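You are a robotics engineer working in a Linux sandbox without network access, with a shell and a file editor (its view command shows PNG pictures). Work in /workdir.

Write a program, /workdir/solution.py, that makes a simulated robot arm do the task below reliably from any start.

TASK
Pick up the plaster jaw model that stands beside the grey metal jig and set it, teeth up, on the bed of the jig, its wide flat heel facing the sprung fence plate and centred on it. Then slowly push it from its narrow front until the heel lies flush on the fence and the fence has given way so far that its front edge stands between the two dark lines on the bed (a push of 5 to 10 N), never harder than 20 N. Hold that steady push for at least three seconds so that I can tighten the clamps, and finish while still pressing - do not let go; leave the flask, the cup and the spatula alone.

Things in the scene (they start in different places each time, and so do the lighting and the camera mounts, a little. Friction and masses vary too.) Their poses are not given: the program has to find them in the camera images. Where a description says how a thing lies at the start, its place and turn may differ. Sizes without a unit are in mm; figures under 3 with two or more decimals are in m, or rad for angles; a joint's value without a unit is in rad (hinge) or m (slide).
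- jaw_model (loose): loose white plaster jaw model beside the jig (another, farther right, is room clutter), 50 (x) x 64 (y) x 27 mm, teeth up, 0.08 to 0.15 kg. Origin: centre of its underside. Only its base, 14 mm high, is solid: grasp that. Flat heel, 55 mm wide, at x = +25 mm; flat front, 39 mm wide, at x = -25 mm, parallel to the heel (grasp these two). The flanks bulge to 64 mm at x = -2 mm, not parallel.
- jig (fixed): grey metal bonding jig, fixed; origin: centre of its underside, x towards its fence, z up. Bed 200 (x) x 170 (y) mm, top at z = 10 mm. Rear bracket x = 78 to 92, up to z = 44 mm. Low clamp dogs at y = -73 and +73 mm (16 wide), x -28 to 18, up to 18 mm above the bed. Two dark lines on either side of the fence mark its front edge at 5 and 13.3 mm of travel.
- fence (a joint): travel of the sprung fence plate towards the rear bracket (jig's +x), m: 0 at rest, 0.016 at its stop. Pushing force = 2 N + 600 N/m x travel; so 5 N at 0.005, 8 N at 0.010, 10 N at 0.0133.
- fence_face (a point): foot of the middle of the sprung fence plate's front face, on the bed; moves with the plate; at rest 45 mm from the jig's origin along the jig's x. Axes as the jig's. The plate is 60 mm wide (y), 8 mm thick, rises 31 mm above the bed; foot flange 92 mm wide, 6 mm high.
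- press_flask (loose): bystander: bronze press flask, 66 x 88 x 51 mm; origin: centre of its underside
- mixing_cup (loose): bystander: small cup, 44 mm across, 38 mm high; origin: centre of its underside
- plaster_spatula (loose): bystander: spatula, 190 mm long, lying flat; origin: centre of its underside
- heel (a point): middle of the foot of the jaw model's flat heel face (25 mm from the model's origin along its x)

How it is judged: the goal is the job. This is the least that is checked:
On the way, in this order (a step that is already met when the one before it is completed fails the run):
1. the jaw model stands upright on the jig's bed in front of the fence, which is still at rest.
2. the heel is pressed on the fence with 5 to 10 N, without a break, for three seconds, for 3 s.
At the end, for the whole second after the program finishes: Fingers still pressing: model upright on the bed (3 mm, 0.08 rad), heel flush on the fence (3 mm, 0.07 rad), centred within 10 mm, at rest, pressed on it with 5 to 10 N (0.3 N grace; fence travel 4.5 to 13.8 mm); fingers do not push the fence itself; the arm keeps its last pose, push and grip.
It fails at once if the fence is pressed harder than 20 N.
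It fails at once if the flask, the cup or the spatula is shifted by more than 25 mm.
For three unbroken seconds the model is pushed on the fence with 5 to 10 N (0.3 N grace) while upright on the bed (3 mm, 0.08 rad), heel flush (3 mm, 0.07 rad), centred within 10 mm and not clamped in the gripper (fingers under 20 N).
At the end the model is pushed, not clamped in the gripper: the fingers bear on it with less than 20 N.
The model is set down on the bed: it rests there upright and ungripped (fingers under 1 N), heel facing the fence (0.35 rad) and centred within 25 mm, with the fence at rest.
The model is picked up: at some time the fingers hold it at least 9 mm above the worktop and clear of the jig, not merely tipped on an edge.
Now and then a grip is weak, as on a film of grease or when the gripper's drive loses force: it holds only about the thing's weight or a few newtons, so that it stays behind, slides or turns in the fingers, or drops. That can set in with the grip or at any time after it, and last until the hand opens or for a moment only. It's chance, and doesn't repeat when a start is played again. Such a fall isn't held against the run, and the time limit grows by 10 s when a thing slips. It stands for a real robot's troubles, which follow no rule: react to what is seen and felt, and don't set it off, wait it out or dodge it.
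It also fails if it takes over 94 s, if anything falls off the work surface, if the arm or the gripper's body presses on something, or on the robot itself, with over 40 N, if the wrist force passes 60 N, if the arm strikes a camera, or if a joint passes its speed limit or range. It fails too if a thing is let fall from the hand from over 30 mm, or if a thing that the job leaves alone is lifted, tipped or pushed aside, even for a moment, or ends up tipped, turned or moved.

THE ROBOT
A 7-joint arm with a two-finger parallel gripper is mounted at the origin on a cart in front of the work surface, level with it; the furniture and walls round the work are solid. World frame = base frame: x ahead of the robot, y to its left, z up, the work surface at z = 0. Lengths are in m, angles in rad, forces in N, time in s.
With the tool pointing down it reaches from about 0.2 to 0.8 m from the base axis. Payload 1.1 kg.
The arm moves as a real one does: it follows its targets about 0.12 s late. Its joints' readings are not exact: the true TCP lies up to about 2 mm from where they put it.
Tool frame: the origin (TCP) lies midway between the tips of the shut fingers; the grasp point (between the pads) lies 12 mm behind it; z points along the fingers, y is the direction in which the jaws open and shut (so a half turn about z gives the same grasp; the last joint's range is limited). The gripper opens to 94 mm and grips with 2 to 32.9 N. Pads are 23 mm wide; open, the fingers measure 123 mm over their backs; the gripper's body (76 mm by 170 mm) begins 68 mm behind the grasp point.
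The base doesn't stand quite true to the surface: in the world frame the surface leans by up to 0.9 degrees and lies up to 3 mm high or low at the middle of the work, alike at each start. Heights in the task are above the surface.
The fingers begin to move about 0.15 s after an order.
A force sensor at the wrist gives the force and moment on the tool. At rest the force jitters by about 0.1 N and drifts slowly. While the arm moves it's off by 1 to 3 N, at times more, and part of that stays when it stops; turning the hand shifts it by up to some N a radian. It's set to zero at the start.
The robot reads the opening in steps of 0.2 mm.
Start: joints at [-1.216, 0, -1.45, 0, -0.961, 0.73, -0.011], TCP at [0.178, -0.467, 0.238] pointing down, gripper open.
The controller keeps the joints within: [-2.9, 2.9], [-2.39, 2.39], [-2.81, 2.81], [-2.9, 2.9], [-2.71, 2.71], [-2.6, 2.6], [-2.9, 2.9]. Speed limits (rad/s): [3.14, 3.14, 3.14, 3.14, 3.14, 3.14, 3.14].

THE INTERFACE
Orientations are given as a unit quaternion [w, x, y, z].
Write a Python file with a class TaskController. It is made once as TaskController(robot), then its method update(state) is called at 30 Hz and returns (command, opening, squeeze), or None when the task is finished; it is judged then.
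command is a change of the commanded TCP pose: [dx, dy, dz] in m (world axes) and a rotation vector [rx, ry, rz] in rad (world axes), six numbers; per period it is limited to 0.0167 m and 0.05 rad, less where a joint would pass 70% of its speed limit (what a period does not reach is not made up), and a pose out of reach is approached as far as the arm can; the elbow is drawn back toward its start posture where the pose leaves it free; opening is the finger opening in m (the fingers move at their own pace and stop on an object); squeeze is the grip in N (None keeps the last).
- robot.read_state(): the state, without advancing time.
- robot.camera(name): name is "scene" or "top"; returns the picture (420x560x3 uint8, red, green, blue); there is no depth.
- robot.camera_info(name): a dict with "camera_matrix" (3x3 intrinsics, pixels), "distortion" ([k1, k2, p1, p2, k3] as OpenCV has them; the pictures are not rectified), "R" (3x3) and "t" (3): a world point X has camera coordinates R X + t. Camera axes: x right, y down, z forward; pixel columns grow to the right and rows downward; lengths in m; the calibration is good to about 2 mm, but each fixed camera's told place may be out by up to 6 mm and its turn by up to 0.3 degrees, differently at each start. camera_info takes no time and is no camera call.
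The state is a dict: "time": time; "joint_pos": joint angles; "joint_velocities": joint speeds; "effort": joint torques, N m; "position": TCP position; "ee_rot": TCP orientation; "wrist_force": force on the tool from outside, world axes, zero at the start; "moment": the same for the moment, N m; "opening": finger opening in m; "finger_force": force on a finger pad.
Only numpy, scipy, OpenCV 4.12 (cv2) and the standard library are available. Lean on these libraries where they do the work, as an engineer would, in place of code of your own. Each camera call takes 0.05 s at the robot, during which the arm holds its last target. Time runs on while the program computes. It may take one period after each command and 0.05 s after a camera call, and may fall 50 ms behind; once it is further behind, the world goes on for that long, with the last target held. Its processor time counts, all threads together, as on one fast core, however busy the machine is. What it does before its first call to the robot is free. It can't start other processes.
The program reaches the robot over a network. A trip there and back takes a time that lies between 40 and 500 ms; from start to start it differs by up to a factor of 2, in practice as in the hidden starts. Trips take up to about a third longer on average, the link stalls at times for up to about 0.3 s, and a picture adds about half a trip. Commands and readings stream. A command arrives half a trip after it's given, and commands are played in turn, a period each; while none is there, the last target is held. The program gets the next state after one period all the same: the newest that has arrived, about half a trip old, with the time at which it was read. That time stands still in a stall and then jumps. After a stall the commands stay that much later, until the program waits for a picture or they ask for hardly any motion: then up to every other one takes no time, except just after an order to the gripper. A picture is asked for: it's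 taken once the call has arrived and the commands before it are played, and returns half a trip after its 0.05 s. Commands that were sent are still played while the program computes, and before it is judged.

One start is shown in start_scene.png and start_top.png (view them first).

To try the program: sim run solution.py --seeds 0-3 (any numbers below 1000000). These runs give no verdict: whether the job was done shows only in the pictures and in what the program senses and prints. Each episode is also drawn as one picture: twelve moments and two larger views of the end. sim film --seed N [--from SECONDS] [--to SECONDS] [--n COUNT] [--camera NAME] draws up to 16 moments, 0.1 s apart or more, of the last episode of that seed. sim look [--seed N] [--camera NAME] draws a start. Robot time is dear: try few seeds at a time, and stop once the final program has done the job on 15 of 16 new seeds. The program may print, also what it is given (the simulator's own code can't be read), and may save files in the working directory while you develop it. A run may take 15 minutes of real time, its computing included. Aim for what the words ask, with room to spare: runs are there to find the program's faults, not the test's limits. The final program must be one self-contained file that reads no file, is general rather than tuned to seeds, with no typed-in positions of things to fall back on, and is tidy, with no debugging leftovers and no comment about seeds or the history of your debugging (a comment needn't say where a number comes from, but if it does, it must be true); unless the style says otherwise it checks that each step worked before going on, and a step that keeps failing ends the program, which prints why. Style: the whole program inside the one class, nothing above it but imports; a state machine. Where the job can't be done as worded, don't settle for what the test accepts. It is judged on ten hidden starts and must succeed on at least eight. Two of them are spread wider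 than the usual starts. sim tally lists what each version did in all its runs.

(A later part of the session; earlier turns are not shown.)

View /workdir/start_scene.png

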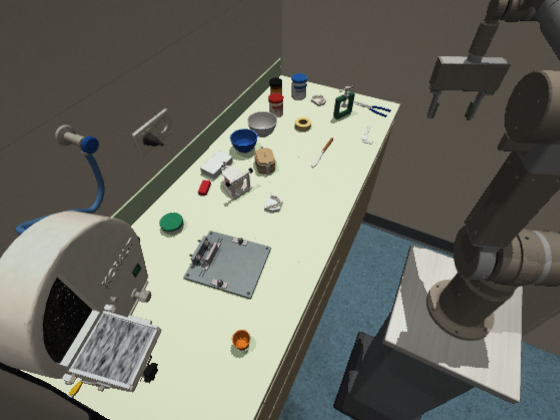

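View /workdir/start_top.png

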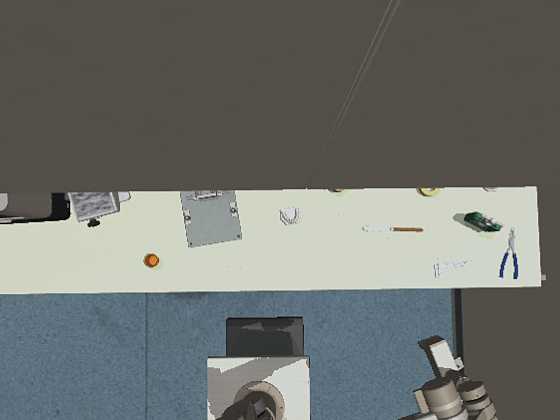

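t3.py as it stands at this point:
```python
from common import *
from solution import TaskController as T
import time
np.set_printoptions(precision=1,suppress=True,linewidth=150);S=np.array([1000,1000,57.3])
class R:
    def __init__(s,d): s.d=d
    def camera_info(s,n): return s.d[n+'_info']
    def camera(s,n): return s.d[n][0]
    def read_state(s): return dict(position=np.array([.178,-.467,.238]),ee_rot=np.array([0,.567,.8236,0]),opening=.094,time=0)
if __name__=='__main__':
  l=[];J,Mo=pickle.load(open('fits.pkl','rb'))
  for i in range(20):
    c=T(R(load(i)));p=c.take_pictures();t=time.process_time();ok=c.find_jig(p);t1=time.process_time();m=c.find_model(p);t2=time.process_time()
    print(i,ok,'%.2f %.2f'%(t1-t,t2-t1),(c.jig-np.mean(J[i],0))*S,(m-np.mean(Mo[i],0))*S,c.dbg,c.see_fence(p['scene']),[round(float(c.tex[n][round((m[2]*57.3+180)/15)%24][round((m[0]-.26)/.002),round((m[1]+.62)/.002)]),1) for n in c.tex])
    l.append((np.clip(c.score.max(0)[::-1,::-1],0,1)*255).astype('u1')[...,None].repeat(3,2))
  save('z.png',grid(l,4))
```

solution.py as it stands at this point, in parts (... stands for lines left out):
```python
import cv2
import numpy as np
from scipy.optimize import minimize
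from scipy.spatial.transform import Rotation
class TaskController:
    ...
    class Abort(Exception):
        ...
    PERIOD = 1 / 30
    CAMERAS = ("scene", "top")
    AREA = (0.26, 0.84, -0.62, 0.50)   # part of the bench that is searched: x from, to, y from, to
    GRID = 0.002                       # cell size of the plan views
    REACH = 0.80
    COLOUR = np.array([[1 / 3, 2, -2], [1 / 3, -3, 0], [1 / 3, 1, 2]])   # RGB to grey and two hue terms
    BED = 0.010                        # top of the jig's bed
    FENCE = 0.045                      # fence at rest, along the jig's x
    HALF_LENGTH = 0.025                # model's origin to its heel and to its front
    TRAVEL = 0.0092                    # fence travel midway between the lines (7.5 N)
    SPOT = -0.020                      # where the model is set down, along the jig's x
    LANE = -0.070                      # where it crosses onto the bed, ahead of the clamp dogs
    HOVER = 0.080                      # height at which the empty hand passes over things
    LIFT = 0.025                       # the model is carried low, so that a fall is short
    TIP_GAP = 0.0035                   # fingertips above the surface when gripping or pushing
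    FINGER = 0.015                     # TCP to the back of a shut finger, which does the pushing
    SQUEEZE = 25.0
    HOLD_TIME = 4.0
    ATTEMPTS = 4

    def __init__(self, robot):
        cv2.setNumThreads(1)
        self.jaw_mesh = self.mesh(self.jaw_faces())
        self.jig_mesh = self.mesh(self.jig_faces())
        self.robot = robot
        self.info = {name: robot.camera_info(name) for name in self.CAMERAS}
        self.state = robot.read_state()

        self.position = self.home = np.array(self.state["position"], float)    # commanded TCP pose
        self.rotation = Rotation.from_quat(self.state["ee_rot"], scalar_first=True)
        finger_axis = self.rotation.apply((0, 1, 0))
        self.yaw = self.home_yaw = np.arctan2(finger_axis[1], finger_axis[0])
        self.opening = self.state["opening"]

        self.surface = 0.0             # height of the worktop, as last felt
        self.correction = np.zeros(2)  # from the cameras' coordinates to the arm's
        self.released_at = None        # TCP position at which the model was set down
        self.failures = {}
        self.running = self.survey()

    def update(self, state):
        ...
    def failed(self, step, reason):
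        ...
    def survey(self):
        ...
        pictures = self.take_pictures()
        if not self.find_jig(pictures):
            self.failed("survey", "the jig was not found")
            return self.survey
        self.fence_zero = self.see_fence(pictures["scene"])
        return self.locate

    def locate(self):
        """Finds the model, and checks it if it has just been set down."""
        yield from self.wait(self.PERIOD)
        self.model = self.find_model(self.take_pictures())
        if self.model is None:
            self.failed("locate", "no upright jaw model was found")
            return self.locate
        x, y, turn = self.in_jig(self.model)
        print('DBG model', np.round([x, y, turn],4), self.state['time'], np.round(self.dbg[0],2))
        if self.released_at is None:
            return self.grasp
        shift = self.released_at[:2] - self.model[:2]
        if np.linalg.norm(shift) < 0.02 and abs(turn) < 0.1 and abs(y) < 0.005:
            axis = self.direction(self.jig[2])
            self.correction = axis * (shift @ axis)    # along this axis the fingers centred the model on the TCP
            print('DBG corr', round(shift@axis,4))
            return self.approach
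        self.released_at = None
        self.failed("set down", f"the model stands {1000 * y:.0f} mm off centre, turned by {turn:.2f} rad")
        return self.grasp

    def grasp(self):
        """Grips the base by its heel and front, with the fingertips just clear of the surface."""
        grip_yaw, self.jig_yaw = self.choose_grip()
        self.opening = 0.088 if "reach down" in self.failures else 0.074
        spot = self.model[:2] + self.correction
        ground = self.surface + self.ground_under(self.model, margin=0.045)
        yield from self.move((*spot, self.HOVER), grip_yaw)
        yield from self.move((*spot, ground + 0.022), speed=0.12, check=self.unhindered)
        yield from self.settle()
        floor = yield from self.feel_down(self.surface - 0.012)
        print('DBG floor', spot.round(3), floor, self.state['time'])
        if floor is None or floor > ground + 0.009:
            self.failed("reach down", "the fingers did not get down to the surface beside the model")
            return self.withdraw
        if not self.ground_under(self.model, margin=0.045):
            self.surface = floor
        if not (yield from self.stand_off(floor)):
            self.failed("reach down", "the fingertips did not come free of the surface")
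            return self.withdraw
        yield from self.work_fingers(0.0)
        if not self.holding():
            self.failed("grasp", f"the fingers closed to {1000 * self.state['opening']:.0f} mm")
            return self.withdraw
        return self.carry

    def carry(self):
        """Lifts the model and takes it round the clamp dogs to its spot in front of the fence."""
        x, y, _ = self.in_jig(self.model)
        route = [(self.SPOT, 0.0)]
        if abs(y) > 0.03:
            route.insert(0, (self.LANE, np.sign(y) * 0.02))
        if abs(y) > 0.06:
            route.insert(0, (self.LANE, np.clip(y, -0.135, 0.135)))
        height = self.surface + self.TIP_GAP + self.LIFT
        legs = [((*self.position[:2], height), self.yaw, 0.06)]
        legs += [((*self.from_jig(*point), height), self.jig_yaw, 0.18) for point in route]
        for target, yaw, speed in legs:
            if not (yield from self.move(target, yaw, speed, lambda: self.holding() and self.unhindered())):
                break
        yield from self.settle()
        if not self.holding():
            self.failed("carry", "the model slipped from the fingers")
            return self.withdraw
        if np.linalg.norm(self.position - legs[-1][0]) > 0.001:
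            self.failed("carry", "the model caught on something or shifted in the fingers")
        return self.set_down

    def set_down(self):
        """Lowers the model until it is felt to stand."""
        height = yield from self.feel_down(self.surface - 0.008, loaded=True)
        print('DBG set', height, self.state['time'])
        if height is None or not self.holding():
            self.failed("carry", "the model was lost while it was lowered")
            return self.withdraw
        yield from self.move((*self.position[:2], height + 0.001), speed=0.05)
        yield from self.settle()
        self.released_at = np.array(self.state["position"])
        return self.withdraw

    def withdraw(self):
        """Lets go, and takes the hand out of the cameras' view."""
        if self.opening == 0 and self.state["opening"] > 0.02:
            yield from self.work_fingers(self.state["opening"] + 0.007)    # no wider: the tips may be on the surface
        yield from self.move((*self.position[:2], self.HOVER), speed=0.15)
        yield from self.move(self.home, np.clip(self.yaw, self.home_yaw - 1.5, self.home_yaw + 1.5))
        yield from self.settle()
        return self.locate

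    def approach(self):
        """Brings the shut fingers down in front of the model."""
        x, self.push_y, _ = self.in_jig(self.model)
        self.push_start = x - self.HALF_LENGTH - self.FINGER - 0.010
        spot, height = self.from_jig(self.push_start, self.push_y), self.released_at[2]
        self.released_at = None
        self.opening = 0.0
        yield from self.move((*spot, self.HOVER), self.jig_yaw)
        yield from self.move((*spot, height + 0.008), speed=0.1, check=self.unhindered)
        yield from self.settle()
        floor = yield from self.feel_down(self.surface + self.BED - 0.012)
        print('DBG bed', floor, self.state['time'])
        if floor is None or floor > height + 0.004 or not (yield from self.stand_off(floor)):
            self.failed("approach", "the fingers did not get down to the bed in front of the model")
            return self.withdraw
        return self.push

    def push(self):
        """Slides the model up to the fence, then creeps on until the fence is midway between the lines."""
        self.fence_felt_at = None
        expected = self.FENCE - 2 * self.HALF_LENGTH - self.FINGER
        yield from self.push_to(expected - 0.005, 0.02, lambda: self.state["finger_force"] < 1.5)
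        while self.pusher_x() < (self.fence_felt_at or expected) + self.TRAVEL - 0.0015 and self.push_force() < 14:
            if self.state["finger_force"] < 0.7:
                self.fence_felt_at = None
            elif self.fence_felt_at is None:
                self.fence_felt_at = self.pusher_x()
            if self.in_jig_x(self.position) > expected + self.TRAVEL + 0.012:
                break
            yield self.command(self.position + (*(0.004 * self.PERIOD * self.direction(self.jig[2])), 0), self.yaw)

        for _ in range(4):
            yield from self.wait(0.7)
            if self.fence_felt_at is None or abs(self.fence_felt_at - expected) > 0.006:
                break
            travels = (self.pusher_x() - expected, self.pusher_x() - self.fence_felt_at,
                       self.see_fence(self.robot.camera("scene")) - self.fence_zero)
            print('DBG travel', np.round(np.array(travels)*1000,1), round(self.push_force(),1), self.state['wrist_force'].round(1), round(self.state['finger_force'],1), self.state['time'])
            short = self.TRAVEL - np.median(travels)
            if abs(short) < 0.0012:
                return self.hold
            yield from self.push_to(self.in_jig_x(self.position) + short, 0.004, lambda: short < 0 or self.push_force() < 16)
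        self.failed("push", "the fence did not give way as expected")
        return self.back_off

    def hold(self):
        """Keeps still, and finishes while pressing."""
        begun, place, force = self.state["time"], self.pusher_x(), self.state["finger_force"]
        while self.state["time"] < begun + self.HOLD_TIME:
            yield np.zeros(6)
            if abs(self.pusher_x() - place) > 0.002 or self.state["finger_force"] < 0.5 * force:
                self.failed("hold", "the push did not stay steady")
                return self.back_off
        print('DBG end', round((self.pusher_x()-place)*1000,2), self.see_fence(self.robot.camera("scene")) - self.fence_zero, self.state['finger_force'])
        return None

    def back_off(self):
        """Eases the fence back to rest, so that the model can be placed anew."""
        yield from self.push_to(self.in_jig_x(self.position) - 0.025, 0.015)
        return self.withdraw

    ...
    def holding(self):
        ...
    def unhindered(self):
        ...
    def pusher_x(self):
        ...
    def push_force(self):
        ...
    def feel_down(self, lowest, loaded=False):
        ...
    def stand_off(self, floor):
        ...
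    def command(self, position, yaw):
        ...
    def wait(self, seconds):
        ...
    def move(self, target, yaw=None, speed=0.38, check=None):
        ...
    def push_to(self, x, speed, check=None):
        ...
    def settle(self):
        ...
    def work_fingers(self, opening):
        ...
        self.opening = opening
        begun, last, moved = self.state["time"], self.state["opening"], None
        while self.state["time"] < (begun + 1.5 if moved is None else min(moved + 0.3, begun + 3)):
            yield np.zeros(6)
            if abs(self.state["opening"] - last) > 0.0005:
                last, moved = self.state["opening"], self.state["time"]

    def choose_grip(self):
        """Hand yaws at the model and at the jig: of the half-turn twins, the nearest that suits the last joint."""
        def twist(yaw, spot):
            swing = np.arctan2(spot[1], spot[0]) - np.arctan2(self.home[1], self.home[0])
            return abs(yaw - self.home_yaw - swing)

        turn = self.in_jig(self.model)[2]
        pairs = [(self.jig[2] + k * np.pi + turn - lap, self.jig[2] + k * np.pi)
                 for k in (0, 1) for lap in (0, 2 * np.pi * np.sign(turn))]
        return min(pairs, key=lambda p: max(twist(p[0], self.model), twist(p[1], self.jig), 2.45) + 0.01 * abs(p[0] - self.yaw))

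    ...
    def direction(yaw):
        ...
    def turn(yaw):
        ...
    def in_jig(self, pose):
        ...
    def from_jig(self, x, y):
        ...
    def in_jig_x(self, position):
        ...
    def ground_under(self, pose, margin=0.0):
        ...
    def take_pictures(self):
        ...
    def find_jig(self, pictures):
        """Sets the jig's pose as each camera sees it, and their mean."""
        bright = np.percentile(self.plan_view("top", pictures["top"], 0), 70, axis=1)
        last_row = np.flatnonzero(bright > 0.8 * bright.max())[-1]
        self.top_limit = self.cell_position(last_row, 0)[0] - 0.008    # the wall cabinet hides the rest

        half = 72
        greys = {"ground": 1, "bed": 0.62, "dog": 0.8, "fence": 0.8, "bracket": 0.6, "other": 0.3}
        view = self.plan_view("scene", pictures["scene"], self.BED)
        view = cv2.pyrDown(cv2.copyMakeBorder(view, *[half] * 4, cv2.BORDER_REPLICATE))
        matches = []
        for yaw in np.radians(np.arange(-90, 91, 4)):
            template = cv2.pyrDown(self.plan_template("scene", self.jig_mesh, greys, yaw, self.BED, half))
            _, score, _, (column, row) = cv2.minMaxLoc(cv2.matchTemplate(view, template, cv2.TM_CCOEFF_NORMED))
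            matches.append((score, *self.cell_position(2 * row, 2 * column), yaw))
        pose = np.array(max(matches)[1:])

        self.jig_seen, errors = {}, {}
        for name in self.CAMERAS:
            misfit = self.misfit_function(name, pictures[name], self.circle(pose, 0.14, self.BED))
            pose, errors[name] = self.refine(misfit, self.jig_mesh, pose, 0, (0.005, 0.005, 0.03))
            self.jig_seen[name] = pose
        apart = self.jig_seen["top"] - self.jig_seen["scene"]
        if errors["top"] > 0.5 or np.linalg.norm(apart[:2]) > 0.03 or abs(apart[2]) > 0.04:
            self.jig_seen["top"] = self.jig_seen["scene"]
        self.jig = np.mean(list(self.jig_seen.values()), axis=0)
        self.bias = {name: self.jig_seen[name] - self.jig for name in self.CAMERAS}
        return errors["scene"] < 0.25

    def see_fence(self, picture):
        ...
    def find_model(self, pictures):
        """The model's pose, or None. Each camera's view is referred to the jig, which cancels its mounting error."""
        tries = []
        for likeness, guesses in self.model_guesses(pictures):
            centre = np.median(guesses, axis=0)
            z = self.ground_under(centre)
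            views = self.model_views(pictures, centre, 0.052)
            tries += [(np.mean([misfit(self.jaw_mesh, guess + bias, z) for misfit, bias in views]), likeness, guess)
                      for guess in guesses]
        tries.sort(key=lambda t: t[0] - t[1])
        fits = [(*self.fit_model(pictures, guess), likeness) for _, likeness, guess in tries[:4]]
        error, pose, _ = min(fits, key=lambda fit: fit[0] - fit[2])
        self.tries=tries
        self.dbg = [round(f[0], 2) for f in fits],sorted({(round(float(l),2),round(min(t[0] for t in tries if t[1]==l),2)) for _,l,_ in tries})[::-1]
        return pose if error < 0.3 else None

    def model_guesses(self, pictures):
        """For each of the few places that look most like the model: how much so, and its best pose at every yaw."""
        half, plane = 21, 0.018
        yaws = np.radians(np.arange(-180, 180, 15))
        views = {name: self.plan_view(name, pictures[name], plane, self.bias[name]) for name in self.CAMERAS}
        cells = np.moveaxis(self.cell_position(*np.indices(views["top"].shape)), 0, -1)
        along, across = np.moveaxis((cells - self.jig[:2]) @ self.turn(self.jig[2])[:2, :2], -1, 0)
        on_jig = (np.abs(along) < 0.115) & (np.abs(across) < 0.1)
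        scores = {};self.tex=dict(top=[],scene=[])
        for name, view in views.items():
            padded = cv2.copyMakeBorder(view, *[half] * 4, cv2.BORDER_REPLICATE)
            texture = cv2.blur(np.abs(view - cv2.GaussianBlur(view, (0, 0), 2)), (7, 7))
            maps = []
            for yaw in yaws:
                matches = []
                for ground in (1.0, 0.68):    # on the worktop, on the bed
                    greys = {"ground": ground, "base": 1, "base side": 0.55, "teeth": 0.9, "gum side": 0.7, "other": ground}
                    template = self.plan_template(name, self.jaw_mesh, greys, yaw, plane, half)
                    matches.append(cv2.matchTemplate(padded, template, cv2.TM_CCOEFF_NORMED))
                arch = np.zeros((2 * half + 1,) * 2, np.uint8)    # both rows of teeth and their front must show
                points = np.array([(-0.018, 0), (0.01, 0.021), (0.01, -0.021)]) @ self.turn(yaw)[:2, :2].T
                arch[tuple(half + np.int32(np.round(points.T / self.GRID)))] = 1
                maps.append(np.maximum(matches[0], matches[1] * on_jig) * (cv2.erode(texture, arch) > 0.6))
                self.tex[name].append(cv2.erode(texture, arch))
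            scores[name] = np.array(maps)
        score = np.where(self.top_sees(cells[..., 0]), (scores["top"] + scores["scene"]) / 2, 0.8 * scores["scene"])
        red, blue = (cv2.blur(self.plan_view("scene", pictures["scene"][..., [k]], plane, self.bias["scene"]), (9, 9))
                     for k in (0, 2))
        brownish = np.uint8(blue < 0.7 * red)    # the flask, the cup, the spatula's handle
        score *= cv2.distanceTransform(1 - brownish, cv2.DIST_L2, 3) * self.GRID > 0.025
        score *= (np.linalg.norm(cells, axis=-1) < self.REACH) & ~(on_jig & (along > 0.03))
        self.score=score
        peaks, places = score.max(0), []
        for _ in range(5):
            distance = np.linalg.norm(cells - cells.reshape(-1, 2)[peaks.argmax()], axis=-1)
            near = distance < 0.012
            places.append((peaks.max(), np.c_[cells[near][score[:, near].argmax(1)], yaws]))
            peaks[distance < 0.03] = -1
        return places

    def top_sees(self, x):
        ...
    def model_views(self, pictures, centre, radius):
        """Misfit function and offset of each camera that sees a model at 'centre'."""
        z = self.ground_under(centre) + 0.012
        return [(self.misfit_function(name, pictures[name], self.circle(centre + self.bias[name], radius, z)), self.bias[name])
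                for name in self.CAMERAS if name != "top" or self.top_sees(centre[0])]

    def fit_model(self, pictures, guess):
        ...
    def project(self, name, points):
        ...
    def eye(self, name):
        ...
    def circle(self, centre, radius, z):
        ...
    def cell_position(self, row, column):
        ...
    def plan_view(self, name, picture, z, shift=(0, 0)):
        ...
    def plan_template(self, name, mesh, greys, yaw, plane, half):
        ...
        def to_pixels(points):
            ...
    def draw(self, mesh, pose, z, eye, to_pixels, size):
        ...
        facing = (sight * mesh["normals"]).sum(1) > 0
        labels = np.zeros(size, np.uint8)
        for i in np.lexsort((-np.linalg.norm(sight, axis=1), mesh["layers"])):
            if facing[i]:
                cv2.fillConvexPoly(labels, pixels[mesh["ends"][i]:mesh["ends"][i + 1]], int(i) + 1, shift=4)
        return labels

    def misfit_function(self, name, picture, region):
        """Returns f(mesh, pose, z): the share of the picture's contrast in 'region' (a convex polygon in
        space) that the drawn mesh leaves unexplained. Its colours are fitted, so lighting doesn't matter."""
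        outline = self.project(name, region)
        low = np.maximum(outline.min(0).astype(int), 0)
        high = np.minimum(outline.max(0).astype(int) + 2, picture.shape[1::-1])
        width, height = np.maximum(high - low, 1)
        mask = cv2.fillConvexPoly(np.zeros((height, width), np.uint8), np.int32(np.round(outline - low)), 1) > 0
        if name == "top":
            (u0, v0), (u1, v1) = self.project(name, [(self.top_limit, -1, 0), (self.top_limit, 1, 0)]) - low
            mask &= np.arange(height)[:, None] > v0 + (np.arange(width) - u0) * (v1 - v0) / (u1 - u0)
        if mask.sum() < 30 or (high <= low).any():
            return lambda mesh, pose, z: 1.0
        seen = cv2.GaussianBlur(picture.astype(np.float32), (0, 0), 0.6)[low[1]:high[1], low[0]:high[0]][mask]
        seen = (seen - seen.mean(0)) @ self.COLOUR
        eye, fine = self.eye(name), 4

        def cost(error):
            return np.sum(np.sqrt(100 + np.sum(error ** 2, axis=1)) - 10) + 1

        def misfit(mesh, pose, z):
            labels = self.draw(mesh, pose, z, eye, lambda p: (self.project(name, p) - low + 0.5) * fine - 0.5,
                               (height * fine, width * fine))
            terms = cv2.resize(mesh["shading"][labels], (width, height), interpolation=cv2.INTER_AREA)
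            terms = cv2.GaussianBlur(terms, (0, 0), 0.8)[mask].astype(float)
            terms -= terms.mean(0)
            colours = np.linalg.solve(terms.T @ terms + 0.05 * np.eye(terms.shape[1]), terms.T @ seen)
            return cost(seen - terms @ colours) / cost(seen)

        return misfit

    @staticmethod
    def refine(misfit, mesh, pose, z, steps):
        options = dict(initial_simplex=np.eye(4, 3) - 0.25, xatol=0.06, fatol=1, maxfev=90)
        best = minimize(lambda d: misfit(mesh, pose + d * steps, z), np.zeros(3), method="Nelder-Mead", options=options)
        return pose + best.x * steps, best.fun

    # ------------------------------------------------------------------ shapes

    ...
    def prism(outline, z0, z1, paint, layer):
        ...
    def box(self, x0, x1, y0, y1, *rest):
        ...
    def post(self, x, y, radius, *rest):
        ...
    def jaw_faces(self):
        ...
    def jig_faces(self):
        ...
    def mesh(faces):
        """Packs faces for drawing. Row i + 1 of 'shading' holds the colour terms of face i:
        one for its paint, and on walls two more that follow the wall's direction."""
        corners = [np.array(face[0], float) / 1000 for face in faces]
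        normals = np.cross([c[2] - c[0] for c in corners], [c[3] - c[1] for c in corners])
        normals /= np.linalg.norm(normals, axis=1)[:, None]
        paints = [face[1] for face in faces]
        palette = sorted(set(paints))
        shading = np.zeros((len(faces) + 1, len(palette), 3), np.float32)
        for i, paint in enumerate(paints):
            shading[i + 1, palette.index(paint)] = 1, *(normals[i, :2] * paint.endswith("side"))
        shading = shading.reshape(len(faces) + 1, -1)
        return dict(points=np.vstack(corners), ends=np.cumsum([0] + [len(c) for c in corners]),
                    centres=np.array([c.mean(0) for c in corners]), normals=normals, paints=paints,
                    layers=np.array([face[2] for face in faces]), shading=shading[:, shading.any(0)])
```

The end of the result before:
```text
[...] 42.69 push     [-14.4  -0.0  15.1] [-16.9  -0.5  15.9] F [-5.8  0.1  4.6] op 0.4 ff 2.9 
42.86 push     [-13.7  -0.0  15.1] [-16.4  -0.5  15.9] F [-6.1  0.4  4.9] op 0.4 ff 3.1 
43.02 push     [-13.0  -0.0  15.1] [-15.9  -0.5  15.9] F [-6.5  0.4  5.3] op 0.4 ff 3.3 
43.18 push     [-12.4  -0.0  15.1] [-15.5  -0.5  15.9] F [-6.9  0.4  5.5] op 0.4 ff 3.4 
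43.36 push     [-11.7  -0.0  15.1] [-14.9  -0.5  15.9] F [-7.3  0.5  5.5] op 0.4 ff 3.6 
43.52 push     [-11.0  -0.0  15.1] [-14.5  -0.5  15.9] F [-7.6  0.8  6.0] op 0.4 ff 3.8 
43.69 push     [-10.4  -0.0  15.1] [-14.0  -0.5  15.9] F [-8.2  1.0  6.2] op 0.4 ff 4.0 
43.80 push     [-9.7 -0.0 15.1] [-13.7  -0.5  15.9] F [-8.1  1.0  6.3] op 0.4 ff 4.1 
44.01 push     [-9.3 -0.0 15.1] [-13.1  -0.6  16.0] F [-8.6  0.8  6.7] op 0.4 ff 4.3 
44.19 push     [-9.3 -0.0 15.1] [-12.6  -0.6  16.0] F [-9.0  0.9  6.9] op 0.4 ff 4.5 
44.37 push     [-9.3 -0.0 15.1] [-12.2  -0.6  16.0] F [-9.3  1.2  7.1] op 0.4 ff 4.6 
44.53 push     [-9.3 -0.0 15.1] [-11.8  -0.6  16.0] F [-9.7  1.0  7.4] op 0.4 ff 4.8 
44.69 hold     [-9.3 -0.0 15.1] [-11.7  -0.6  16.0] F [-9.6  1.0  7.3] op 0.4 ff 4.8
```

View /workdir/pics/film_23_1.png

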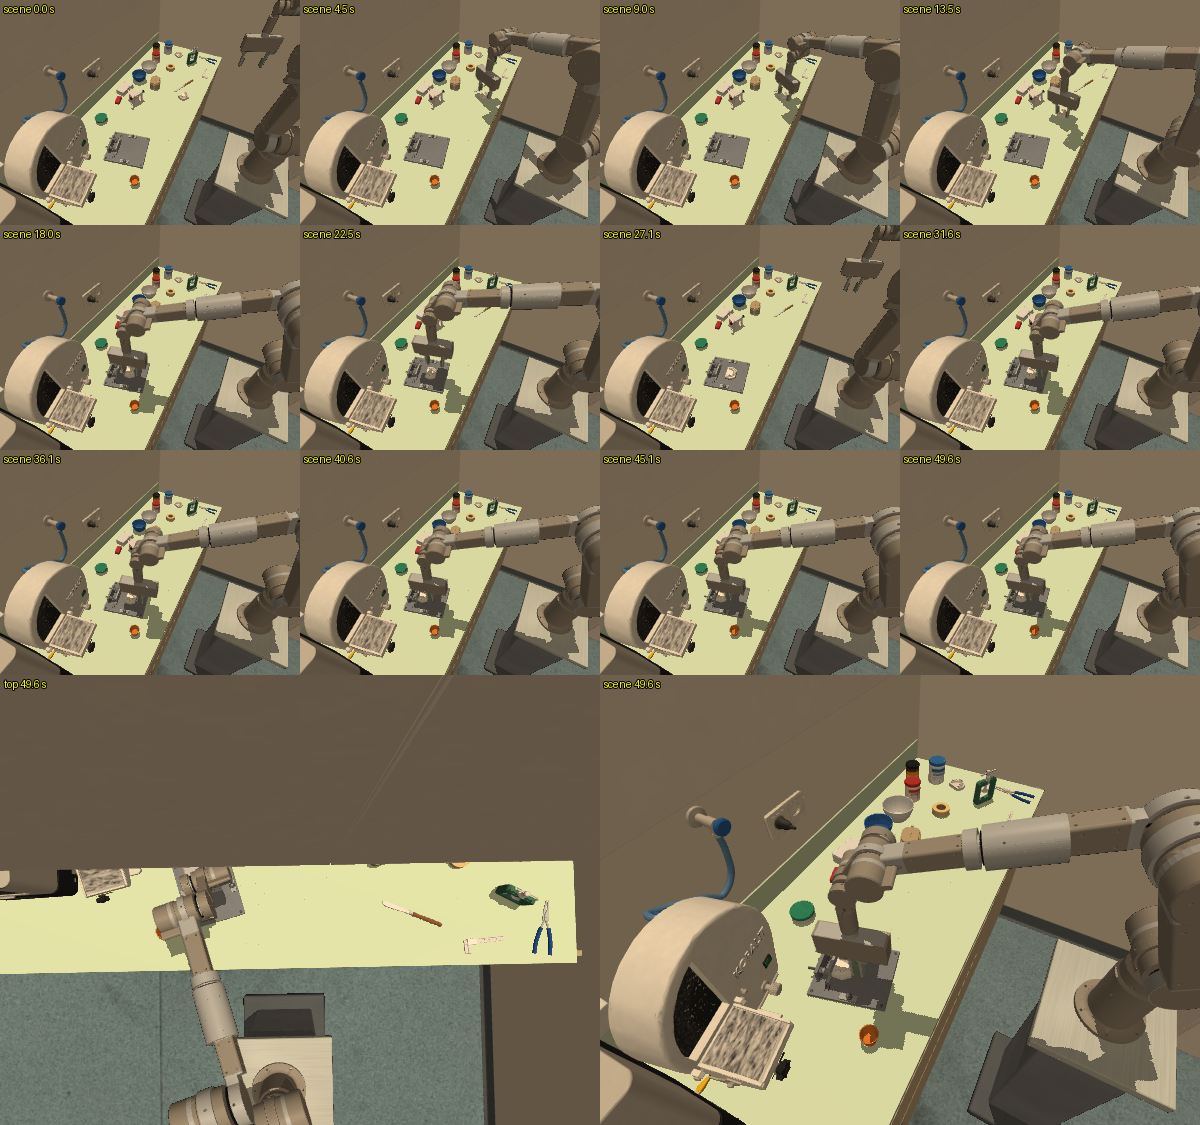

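```bash
cd /workdir; python3 - <<'E'
s=open('solution.py').read()
def rep(a,b,n=1):
    global s
    assert s.count(a)>=1,a
    s=s.replace(a,b)
def between(a,b,new):
    global s
    i=s.index(a);j=s.index(b,i);s=s[:i]+new+s[j:]
rep('''        self.released_at = None        # TCP position at which the model was set down
''','''        self.left_at = None            # TCP position at which the model last left the hand
        self.set_at = None             # the same, while the model counts as set down
        self.just_released = False
''')
between("    def locate(self):","    def grasp(self):",'''    def locate(self):
        """Finds the model, and decides whether it stands ready to be pushed."""
        yield from self.wait(self.PERIOD)
        self.model = self.find_model(self.take_pictures())
        if self.model is None:
            self.left_at = None
            self.failed("locate", "no upright jaw model was found")
            return self.locate
        x, y, turn = self.in_jig(self.model)
        print('DBG model', np.round([x, y, turn],4), self.state['time'], np.round(self.dbg[0],2))
        if self.set_at is None:
            return self.grasp
        at_fence = x > 0.003 and abs(y) < 0.06    # no room left for a finger behind the heel
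        if x > self.SPOT - 0.02 and abs(turn) < 0.1 and abs(y) < (0.008 if at_fence else 0.005):
            if self.just_released:    # the fingers had centred the model on the TCP along this axis
                axis = self.direction(self.jig[2])
                self.correction = axis * ((self.set_at[:2] - self.model[:2]) @ axis)
                self.just_released = False
                print('DBG corr', round(self.correction@axis,4))
            return self.approach
        reason = f"the model stands {1000 * y:.0f} mm off centre, turned by {turn:.2f} rad"
        if at_fence:
            raise self.Abort(f"{reason}, too near the fence to be gripped again")
        self.set_at = None
        self.failed("set down", reason)
        return self.grasp

''')
rep('self.opening = 0.088 if "reach down" in self.failures else 0.074','self.opening = 0.080 if "reach down" in self.failures else 0.069')
between("    def carry(self):","    def approach(self):",'''    def carry(self):
        """Lifts the model and takes it to its spot in front of the fence."""
        def all_well():
            if self.holding():
                self.left_at = np.array(self.state["position"])
            return self.holding() and self.unhindered()

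        height, route = self.surface + self.TIP_GAP + self.LIFT, self.plan_route()
        yield from self.move((*self.position[:2], height), speed=0.06, check=all_well)
        yield from self.settle()
        for point in route:
            if not (yield from self.move((*point, height), self.jig_yaw, 0.18, all_well)):
                break
        yield from self.settle()
        if not self.holding():
            self.failed("carry", "the model slipped from the fingers")
            return self.withdraw
        if np.linalg.norm(self.position[:2] - route[-1]) > 0.001:
            self.failed("carry", "the model caught on something or shifted in the fingers")
        return self.set_down

    def set_down(self):
        """Lowers the model until it is felt to stand."""
        height = yield from self.feel_down(self.surface - 0.008, loaded=True)
        print('DBG set', height, self.state['time'])
        if height is None:
            self.failed("carry", "the model slipped from the fingers while it was lowered")
        else:
            yield from self.move((*self.position[:2], height + 0.001), speed=0.05)
        yield from self.settle()
        self.left_at = self.set_at = np.array(self.state["position"])
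        self.just_released = True
        return self.withdraw

    def withdraw(self):
        """Lets go, and takes the hand out of the cameras' view."""
        if self.opening == 0 and self.state["opening"] > 0.02:
            yield from self.work_fingers(self.state["opening"] + 0.005)
            if self.state["finger_force"] < 0.4:    # fingertips that bear on a surface would jam
                yield from self.work_fingers(self.opening + 0.009)
        yield from self.move((*self.position[:2], self.HOVER), speed=0.15)
        yield from self.move(self.home, np.clip(self.yaw, self.home_yaw - 1.5, self.home_yaw + 1.5))
        yield from self.settle()
        return self.locate

''')
rep('''        self.push_start = x - self.HALF_LENGTH - self.FINGER - 0.010
        spot, height = self.from_jig(self.push_start, self.push_y), self.released_at[2]
        self.released_at = None
''','''        spot, height = self.from_jig(x - self.HALF_LENGTH - self.FINGER - 0.010, self.push_y), self.set_at[2]
''')
between("    def push(self):","    def hold(self):",'''    def push(self):
        """Slides the model up to the fence, then creeps on until the fence is midway between the lines."""
        expected = self.FENCE - 2 * self.HALF_LENGTH - self.FINGER    # the TCP when the heel meets the fence
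        felt = None
        yield from self.push_to(expected - 0.005, 0.02, lambda: self.state["finger_force"] < 1.5)
        while self.push_force() < self.PUSH_LIMIT and self.in_jig_x(self.position) < expected + self.TRAVEL + 0.01:
            if self.state["finger_force"] < 0.7:    # sliding takes less than this, the fence's preload more
                felt = None
            elif felt is None:
                felt = self.pusher_x()
            elif self.pusher_x() > felt + self.TRAVEL - 0.0015:
                break
            yield self.command(self.position + (*(0.004 * self.PERIOD * self.direction(self.jig[2])), 0), self.yaw)
        if felt is None:
            self.failed("push", "the fence was not felt")
            return self.back_off
        if abs(felt - expected) > 0.004:
            self.failed("push", f"the fence was felt {1000 * (felt - expected):.0f} mm from where a flush heel meets it")
            self.correction = self.correction + np.clip(felt - expected, -0.008, 0.008) * self.direction(self.jig[2])
            return self.back_off

        for _ in range(4):    # the travel is taken three ways, so that one bad reading is outvoted
            yield from self.wait(0.7)
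            seen = self.see_fence(self.robot.camera("scene")) - self.fence_zero
            short = self.TRAVEL - np.median((self.pusher_x() - expected, self.pusher_x() - felt, seen))
            print('DBG travel', np.round(np.array((self.pusher_x() - expected, self.pusher_x() - felt, seen))*1000,1), round(self.push_force(),1), self.state['wrist_force'].round(1), round(self.state['finger_force'],1), self.state['time'])
            if abs(short) < 0.0012:
                return self.hold
            yield from self.push_to(self.in_jig_x(self.position) + short, 0.004,
                                    lambda: short < 0 or self.push_force() < self.PUSH_LIMIT)
        self.failed("push", "the fence did not settle between the lines")
        return self.back_off

''')
rep('''        yield from self.push_to(self.in_jig_x(self.position) - 0.025, 0.015)
''','''        yield from self.push_to(self.in_jig_x(self.position) - 0.025, 0.015)
        self.left_at = None
''')
rep("    HOLD_TIME = 4.0\n","    PUSH_LIMIT = 16.0                  # at the wrist, which feels the bed's friction as well\n    HOLD_TIME = 4.0\n")
rep('''    def choose_grip(self):''','''    def plan_route(self):
        """Waypoints from the grasp to the spot: round the flask, and onto the bed ahead of the clamp dogs."""
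        y = self.in_jig(self.model)[1]
        route = [self.from_jig(self.SPOT, 0.0)]
        if abs(y) > 0.03:
            route.insert(0, self.from_jig(self.LANE, np.sign(y) * 0.02))
        if abs(y) > 0.06:
            route.insert(0, self.from_jig(self.LANE, np.clip(y, -0.135, 0.135)))
        if abs(y) > 0.135:
            start, end = self.position[:2], route[0]
            middle = (start + end) / 2

            def room(via):
                way = np.vstack([np.linspace(start, via, 10)[3:], np.linspace(via, end, 10)])
                cells = np.int32((way - self.AREA[::2]) / self.GRID)
                return min(self.clearance[tuple(np.clip(cells, 0, np.subtract(self.clearance.shape, 1)).T)].min(), 0.065)

            via = max((middle - (bow, 0) for bow in (0, 0.03, 0.06)), key=room)
            if (via != middle).any():
                route.insert(0, via)
                print('DBG via', via, room(via), room(middle))
        return route

    def choose_grip(self):''')
rep('''        score *= cv2.distanceTransform(1 - brownish, cv2.DIST_L2, 3) * self.GRID > 0.025
''','''        self.clearance = cv2.distanceTransform(1 - brownish, cv2.DIST_L2, 3) * self.GRID
        score *= self.clearance > 0.025
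        if self.left_at is not None:
            score *= np.linalg.norm(cells - self.left_at[:2], axis=-1) < 0.08
''')
rep("(cv2.erode(texture, arch) > 0.6))\n                self.tex[name].append(cv2.erode(texture, arch))","(cv2.erode(texture, arch) > 1.0))")
rep(";self.tex=dict(top=[],scene=[])","")
rep('errors["scene"] < 0.25','errors["scene"] < 0.3')
rep('''            peaks[distance < 0.03] = -1
''','''            peaks[distance < 0.025] = 0
            if peaks.max() <= 0:
                break
''')
# backdrop
rep('def misfit_function(self, name, picture, region):','def misfit_function(self, name, picture, region, before_jig=False):')
between("        eye, fine = self.eye(name), 4","        return misfit\n",'''        eye, fine = self.eye(name), 4

        def labels_of(mesh, pose, z):
            return self.draw(mesh, pose, z, eye, lambda p: (self.project(name, p) - low + 0.5) * fine - 0.5,
                             (height * fine, width * fine))

        def cost(fine_terms):
            terms = cv2.resize(fine_terms, (width, height), interpolation=cv2.INTER_AREA)
            terms = cv2.GaussianBlur(terms, (0, 0), 0.8)[mask].reshape(len(seen), -1).astype(float)
            terms -= terms.mean(0)
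            colours = np.linalg.solve(terms.T @ terms + 0.05 * np.eye(terms.shape[1]), terms.T @ seen)
            return np.sum(np.sqrt(100 + np.sum((seen - terms @ colours) ** 2, axis=1)) - 10) + 1

        backdrop = np.ones((height * fine, width * fine, 1), np.float32)
        if before_jig:
            jig = self.jig_mesh["shading"][labels_of(self.jig_mesh, self.jig_seen[name], 0)]
            backdrop = np.dstack([backdrop, jig[..., jig.any((0, 1))]])
        contrast = cost(backdrop)

        def misfit(mesh, pose, z):
            labels = labels_of(mesh, pose, z)
            return cost(np.dstack([mesh["shading"][labels], backdrop * mesh["clear"][labels, None]])) / contrast

''')
rep('''space) that the drawn mesh leaves unexplained. Its colours are fitted, so lighting doesn't matter."""''','''space) that the drawn mesh leaves unexplained, with the jig drawn behind it if asked for.
        All colours are fitted, so the lighting doesn't matter."""''')
rep('''        return [(self.misfit_function(name, pictures[name], self.circle(centre + self.bias[name], radius, z)), self.bias[name])
                for name in self.CAMERAS if name != "top" or self.top_sees(centre[0])]
''','''        return [(self.misfit_function(name, pictures[name], self.circle(centre + bias, radius, z), True), bias)
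                for name, bias in self.bias.items() if name != "top" or self.top_sees(centre[0])]
''')
rep('''layers=np.array([face[2] for face in faces]), shading''','''clear=np.array([True] + [paint.startswith("shadow") for paint in paints]),
                    layers=np.array([face[2] for face in faces]), shading''')
rep("        self.tries=tries\n","")
open('solution.py','w').write(s)
s=open('t3.py').read()
i=s.index(",[round(float(c.tex");j=s.index("\n",i);s=s[:i]+")"+s[j:]
s=s.replace("m=c.find_model(p)","c.top_limit=c.top_limit if len(sys.argv)<2 else .3;m=c.find_model(p);m=np.zeros(3) if m is None else m").replace("import time","import time,sys")
open('t3.py','w').write(s)
E
export OMP_NUM_THREADS=1 OPENBLAS_NUM_THREADS=1; (python3 t3.py >a.txt & python3 t3.py x >b.txt; wait); cat a.txt b.txt | sed 's/np.float64//g;s/[()]//g'
```

```text
0 True 2.52 2.77 [-0.1 -0.1 -0. ] [0.4 0.1 0.3] [0.07, 0.07, 0.23, 0.07], [0.71, 0.1, 0.51, 0.45, 0.46, 0.55, 0.43, 0.54, 0.43, 0.51] 0.0015
1 True 1.75 2.39 [-0.3 -0.1  0.1] [ 0.5 -0.2 -0.5] [0.09, 0.09, 0.09, 0.33], [0.8, 0.18, 0.5, 0.5, 0.49, 0.46, 0.47, 0.49, 0.46, 0.57] 0.001
2 True 1.83 2.45 [0.5 0.  0.1] [-0.5 -0.4  3.7] [0.11, 0.11, 0.11, 0.32], [0.6, 0.21, 0.5, 0.4, 0.48, 0.5, 0.46, 0.58, 0.45, 0.59] 0.0
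3 True 1.65 2.37 [ 0.1 -0.   0. ] [-0.  -0.2  0.5] [0.07, 0.07, 0.07, 0.07], [0.78, 0.14, 0.53, 0.42, 0.5, 0.45, 0.47, 0.55, 0.47, 0.46] 0.0005
4 True 1.55 2.27 [ 0.2  0.  -0. ] [-0.1  0.1  0.6] [0.17, 0.17, 0.17, 0.17], [0.77, 0.28, 0.53, 0.43, 0.48, 0.41, 0.47, 0.37, 0.46, 0.57] 0.0005
5 True 1.73 2.31 [ 0.1 -0.  -0.1] [-0.5  0.5  1.4] [0.14, 0.15, 0.14, 0.14], [0.74, 0.26, 0.54, 0.37, 0.46, 0.38, 0.45, 0.59, 0.43, 0.61] 0.0
6 True 1.29 2.16 [0.1 0.  0.1] [ 0.6  0.3 -1. ] [0.12, 0.12, 0.12, 0.12], [0.85, 0.24, 0.55, 0.41, 0.49, 0.39, 0.45, 5.33, 0.45, 0.59] 0.001
7 True 1.87 2.56 [0.1 0.2 0.1] [-0.3  0.5 -0.9] [0.11, 0.11, 0.1, 0.11], [0.88, 0.18, 0.53, 0.37, 0.5, 0.34, 0.49, 0.38, 0.47, 0.54] 0.0
8 True 1.51 2.40 [-0.1  0.  -0. ] [-0.2  0.2  0.2] [0.16, 0.16, 0.16, 0.16], [0.75, 0.27, 0.53, 0.38, 0.53, 0.36, 0.48, 4.56, 0.48, 0.39] 0.0005
9 True 1.73 2.32 [-0.1  0.4  0.1] [ 0.5 -0.1  0.2] [0.12, 0.12, 0.12, 0.42], [0.8, 0.22, 0.53, 0.4, 0.49, 0.38, 0.45, 0.6, 0.45, 0.42] 0.0015
10 True 1.40 1.92 [ 0.2  0.2 -0.1] [-0.7 -0.3  0.1] [0.08, 0.08, 0.08, 0.08], [0.65, 0.12, 0.55, 0.37, 0.46, 0.45, 0.45, 0.57, 0.45, 0.54] 0.0
11 True 1.54 1.80 [-0.1  0.2  0.1] [ 5.   4.8 -2.1] [0.12, 0.12, 0.12, 0.28], [0.64, 0.3, 0.55, 0.32, 0.47, 0.44, 0.47, 0.42, 0.45, 0.57] 0.002
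12 True 1.51 2.10 [ 0.3 -0.1  0.1] [-0.2  0.1 -1.2] [0.1, 0.1, 0.1, 0.1], [0.8, 0.15, 0.5, 0.4, 0.46, 0.59, 0.46, 0.52, 0.44, 4.7] 0.0005
13 True 1.62 1.68 [ 0.1 -0.1 -0.1] [ 0.  -0.1 -0.5] [0.07, 0.07, 0.07, 0.26], [0.77, 0.11, 0.53, 0.39, 0.46, 0.56, 0.44, 0.6, 0.44, 0.56] 0.0005
14 True 1.24 1.54 [ 0.1 -0.  -0.1] [-1.2 -0.7  0.6] [0.08, 0.08, 0.08, 0.3], [0.6, 0.11, 0.51, 0.48, 0.51, 0.4, 0.46, 0.66, 0.45, 0.44] 0.0
15 True 1.11 1.58 [-0.  -0.1 -0. ] [-0.1 -0.  -0.5] [0.15, 0.15, 0.15, 0.15], [0.84, 0.26, 0.55, 0.37, 0.47, 1.28, 0.47, 0.4, 0.45, 0.61] 0.001
16 True 1.28 1.56 [0. 0. 0.] [0.4 0.1 0.1] [0.13, 0.13, 0.13, 0.13], [0.77, 0.23, 0.52, 0.41, 0.47, 0.59, 0.47, 0.44, 0.47, 0.4] 0.0005
17 True 1.33 1.51 [-0.  -0.2  0.1] [0.1 0.3 0.3] [0.09, 0.09, 0.09, 0.32], [0.78, 0.17, 0.51, 0.51, 0.48, 0.46, 0.48, 0.45, 0.47, 0.37] 0.0015
18 True 1.39 1.76 [0.2 0.1 0.1] [0.5 0.3 0.1] [0.08, 0.08, 0.08, 0.08], [0.72, 0.11, 0.52, 0.48, 0.51, 0.41, 0.47, 0.55, 0.46, 0.43] 0.0005
19 True 1.20 1.58 [-0.   0.  -0.2] [0.8 0.  0.6] [0.08, 0.08, 0.08, 0.08], [0.8, 0.13, 0.54, 0.37, 0.47, 0.49, 0.46, 0.62, 0.45, 0.5] -0.0005
0 True 2.79 2.00 [-0.1 -0.1 -0. ] [ 0.2 -0.2  0.3] [0.04, 0.04, 0.04, 0.2], [0.71, 0.05, 0.52, 0.9, 0.51, 0.45, 0.49, 0.53] 0.0015
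1 True 1.83 1.64 [-0.3 -0.1  0.1] [ 0.8  0.1 -1.1] [0.06, 0.06, 0.06, 0.25], [0.75, 0.07, 0.51, 0.39, 0.5, 0.63, 0.5, 0.5, 0.49, 0.43] 0.001
2 True 1.77 1.47 [0.5 0.  0.1] [0.3 0.1 3.8] [0.05, 0.06, 0.05, 0.19], [0.57, 0.08, 0.51, 0.9, 0.5, 0.4, 0.48, 0.5, 0.48, 0.44] 0.0
3 True 1.64 1.58 [ 0.1 -0.   0. ] [ 0.2 -0.6  1.2] [0.05, 0.05, 0.05, 0.26], [0.73, 0.07, 0.53, 0.42, 0.52, 0.48, 0.51, 0.91, 0.5, 0.45] 0.0005
4 True 1.67 1.82 [ 0.2  0.  -0. ] [ 1.1 -1.4 -0.1] [0.09, 0.09, 0.09, 0.36], [0.71, 0.15, 0.53, 0.43, 0.5, 0.89, 0.48, 0.41, 0.48, 0.33] 0.0005
5 True 1.70 1.71 [ 0.1 -0.  -0.1] [ 1.2 -1.8  0.8] [0.08, 0.08, 0.08, 0.29], [0.72, 0.19, 0.54, 0.37, 0.51, 0.86, 0.47, 0.62, 0.47, 0.53] 0.0
6 True 1.38 1.63 [0.1 0.  0.1] [ 0.4 -0.3 -0.6] [0.08, 0.08, 0.07, 0.07], [0.73, 0.12, 0.55, 0.41, 0.51, 0.87, 0.49, 0.55, 0.49, 0.39] 0.001
7 True 1.69 1.62 [0.1 0.2 0.1] [-0.7  1.2 -0.3] [0.09, 0.09, 0.09, 0.09], [0.73, 0.17, 0.53, 0.4, 0.53, 0.37, 0.52, 0.84, 0.5, 0.34] 0.0
8 True 1.39 1.71 [-0.1  0.  -0. ] [ 0.6 -1.4  0.1] [0.1, 0.1, 0.1, 0.34], [0.68, 0.19, 0.53, 0.38, 0.53, 0.36, 0.51, 0.82, 0.51, 0.45] 0.0005
9 True 1.57 1.83 [-0.1  0.4  0.1] [1.1 0.6 1.2] [0.09, 0.1, 0.36, 0.09], [0.71, 0.15, 0.53, 0.4, 0.52, 0.81, 0.51, 0.6, 0.5, 0.54] 0.0015
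10 True 1.52 1.70 [ 0.2  0.2 -0.1] [-1.  -1.3 -1.2] [0.06, 0.07, 0.06, 0.07], [0.59, 0.08, 0.55, 0.37, 0.52, 0.46, 0.51, 0.87, 0.51, 0.44] 0.0
11 True 1.95 1.57 [-0.1  0.2  0.1] [291.   67.1 -33.5] [0.26, 0.26, 0.32, 0.31], [0.55, 0.32, 0.49, 0.47, 0.49, 0.44, 0.48, 0.27, 0.47, 0.42] 0.002
12 True 1.73 1.16 [ 0.3 -0.1  0.1] [ 1.5 -2.  -1. ] [0.05, 0.05, 0.05, 0.28], [0.75, 0.05, 0.51, 0.89, 0.51, 0.44, 0.5, 0.45, 0.5, 0.4] 0.0005
13 True 1.65 1.43 [ 0.1 -0.1 -0.1] [ 0.1 -1.   0.2] [0.05, 0.04, 0.05, 0.25], [0.75, 0.07, 0.53, 0.39, 0.52, 0.45, 0.51, 0.87] 0.0005
14 True 1.28 1.19 [ 0.1 -0.  -0.1] [-0.8  0.5  1. ] [0.06, 0.06, 0.06, 0.06], [0.56, 0.07, 0.54, 0.33, 0.51, 0.89, 0.51, 0.48, 0.51, 0.4] 0.0
15 True 1.33 1.48 [-0.  -0.1 -0. ] [-0.7  0.7 -0.9] [0.08, 0.08, 0.08, 0.31], [0.75, 0.11, 0.55, 0.37, 0.51, 0.82, 0.51, 0.42, 0.5, 0.54] 0.001
16 True 1.15 1.17 [0. 0. 0.] [ 0.8  1.4 -0.3] [0.08, 0.08, 0.08, 0.08], [0.68, 0.09, 0.52, 0.41, 0.51, 0.84, 0.5, 0.38, 0.47, 0.59] 0.0005
17 True 1.31 1.24 [-0.  -0.2  0.1] [ 1.3 -1.   0.8] [0.07, 0.08, 0.08, 0.25], [0.71, 0.1, 0.53, 0.47, 0.51, 0.86, 0.49, 0.4, 0.48, 0.45] 0.0015
18 True 1.18 1.08 [0.2 0.1 0.1] [-0.1  0.2  0.3] [0.06, 0.06, 0.06, 0.24], [0.71, 0.08, 0.52, 0.48, 0.52, 0.42, 0.51, 0.86, 0.51, 0.41] 0.0005
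19 True 1.08 1.26 [-0.   0.  -0.2] [ 0.9 -0.8  1.4] [0.05, 0.05, 0.23, 0.06], [0.72, 0.08, 0.54, 0.37, 0.51, 0.45, 0.5, 0.86, 0.48, 0.3] -0.0005
```

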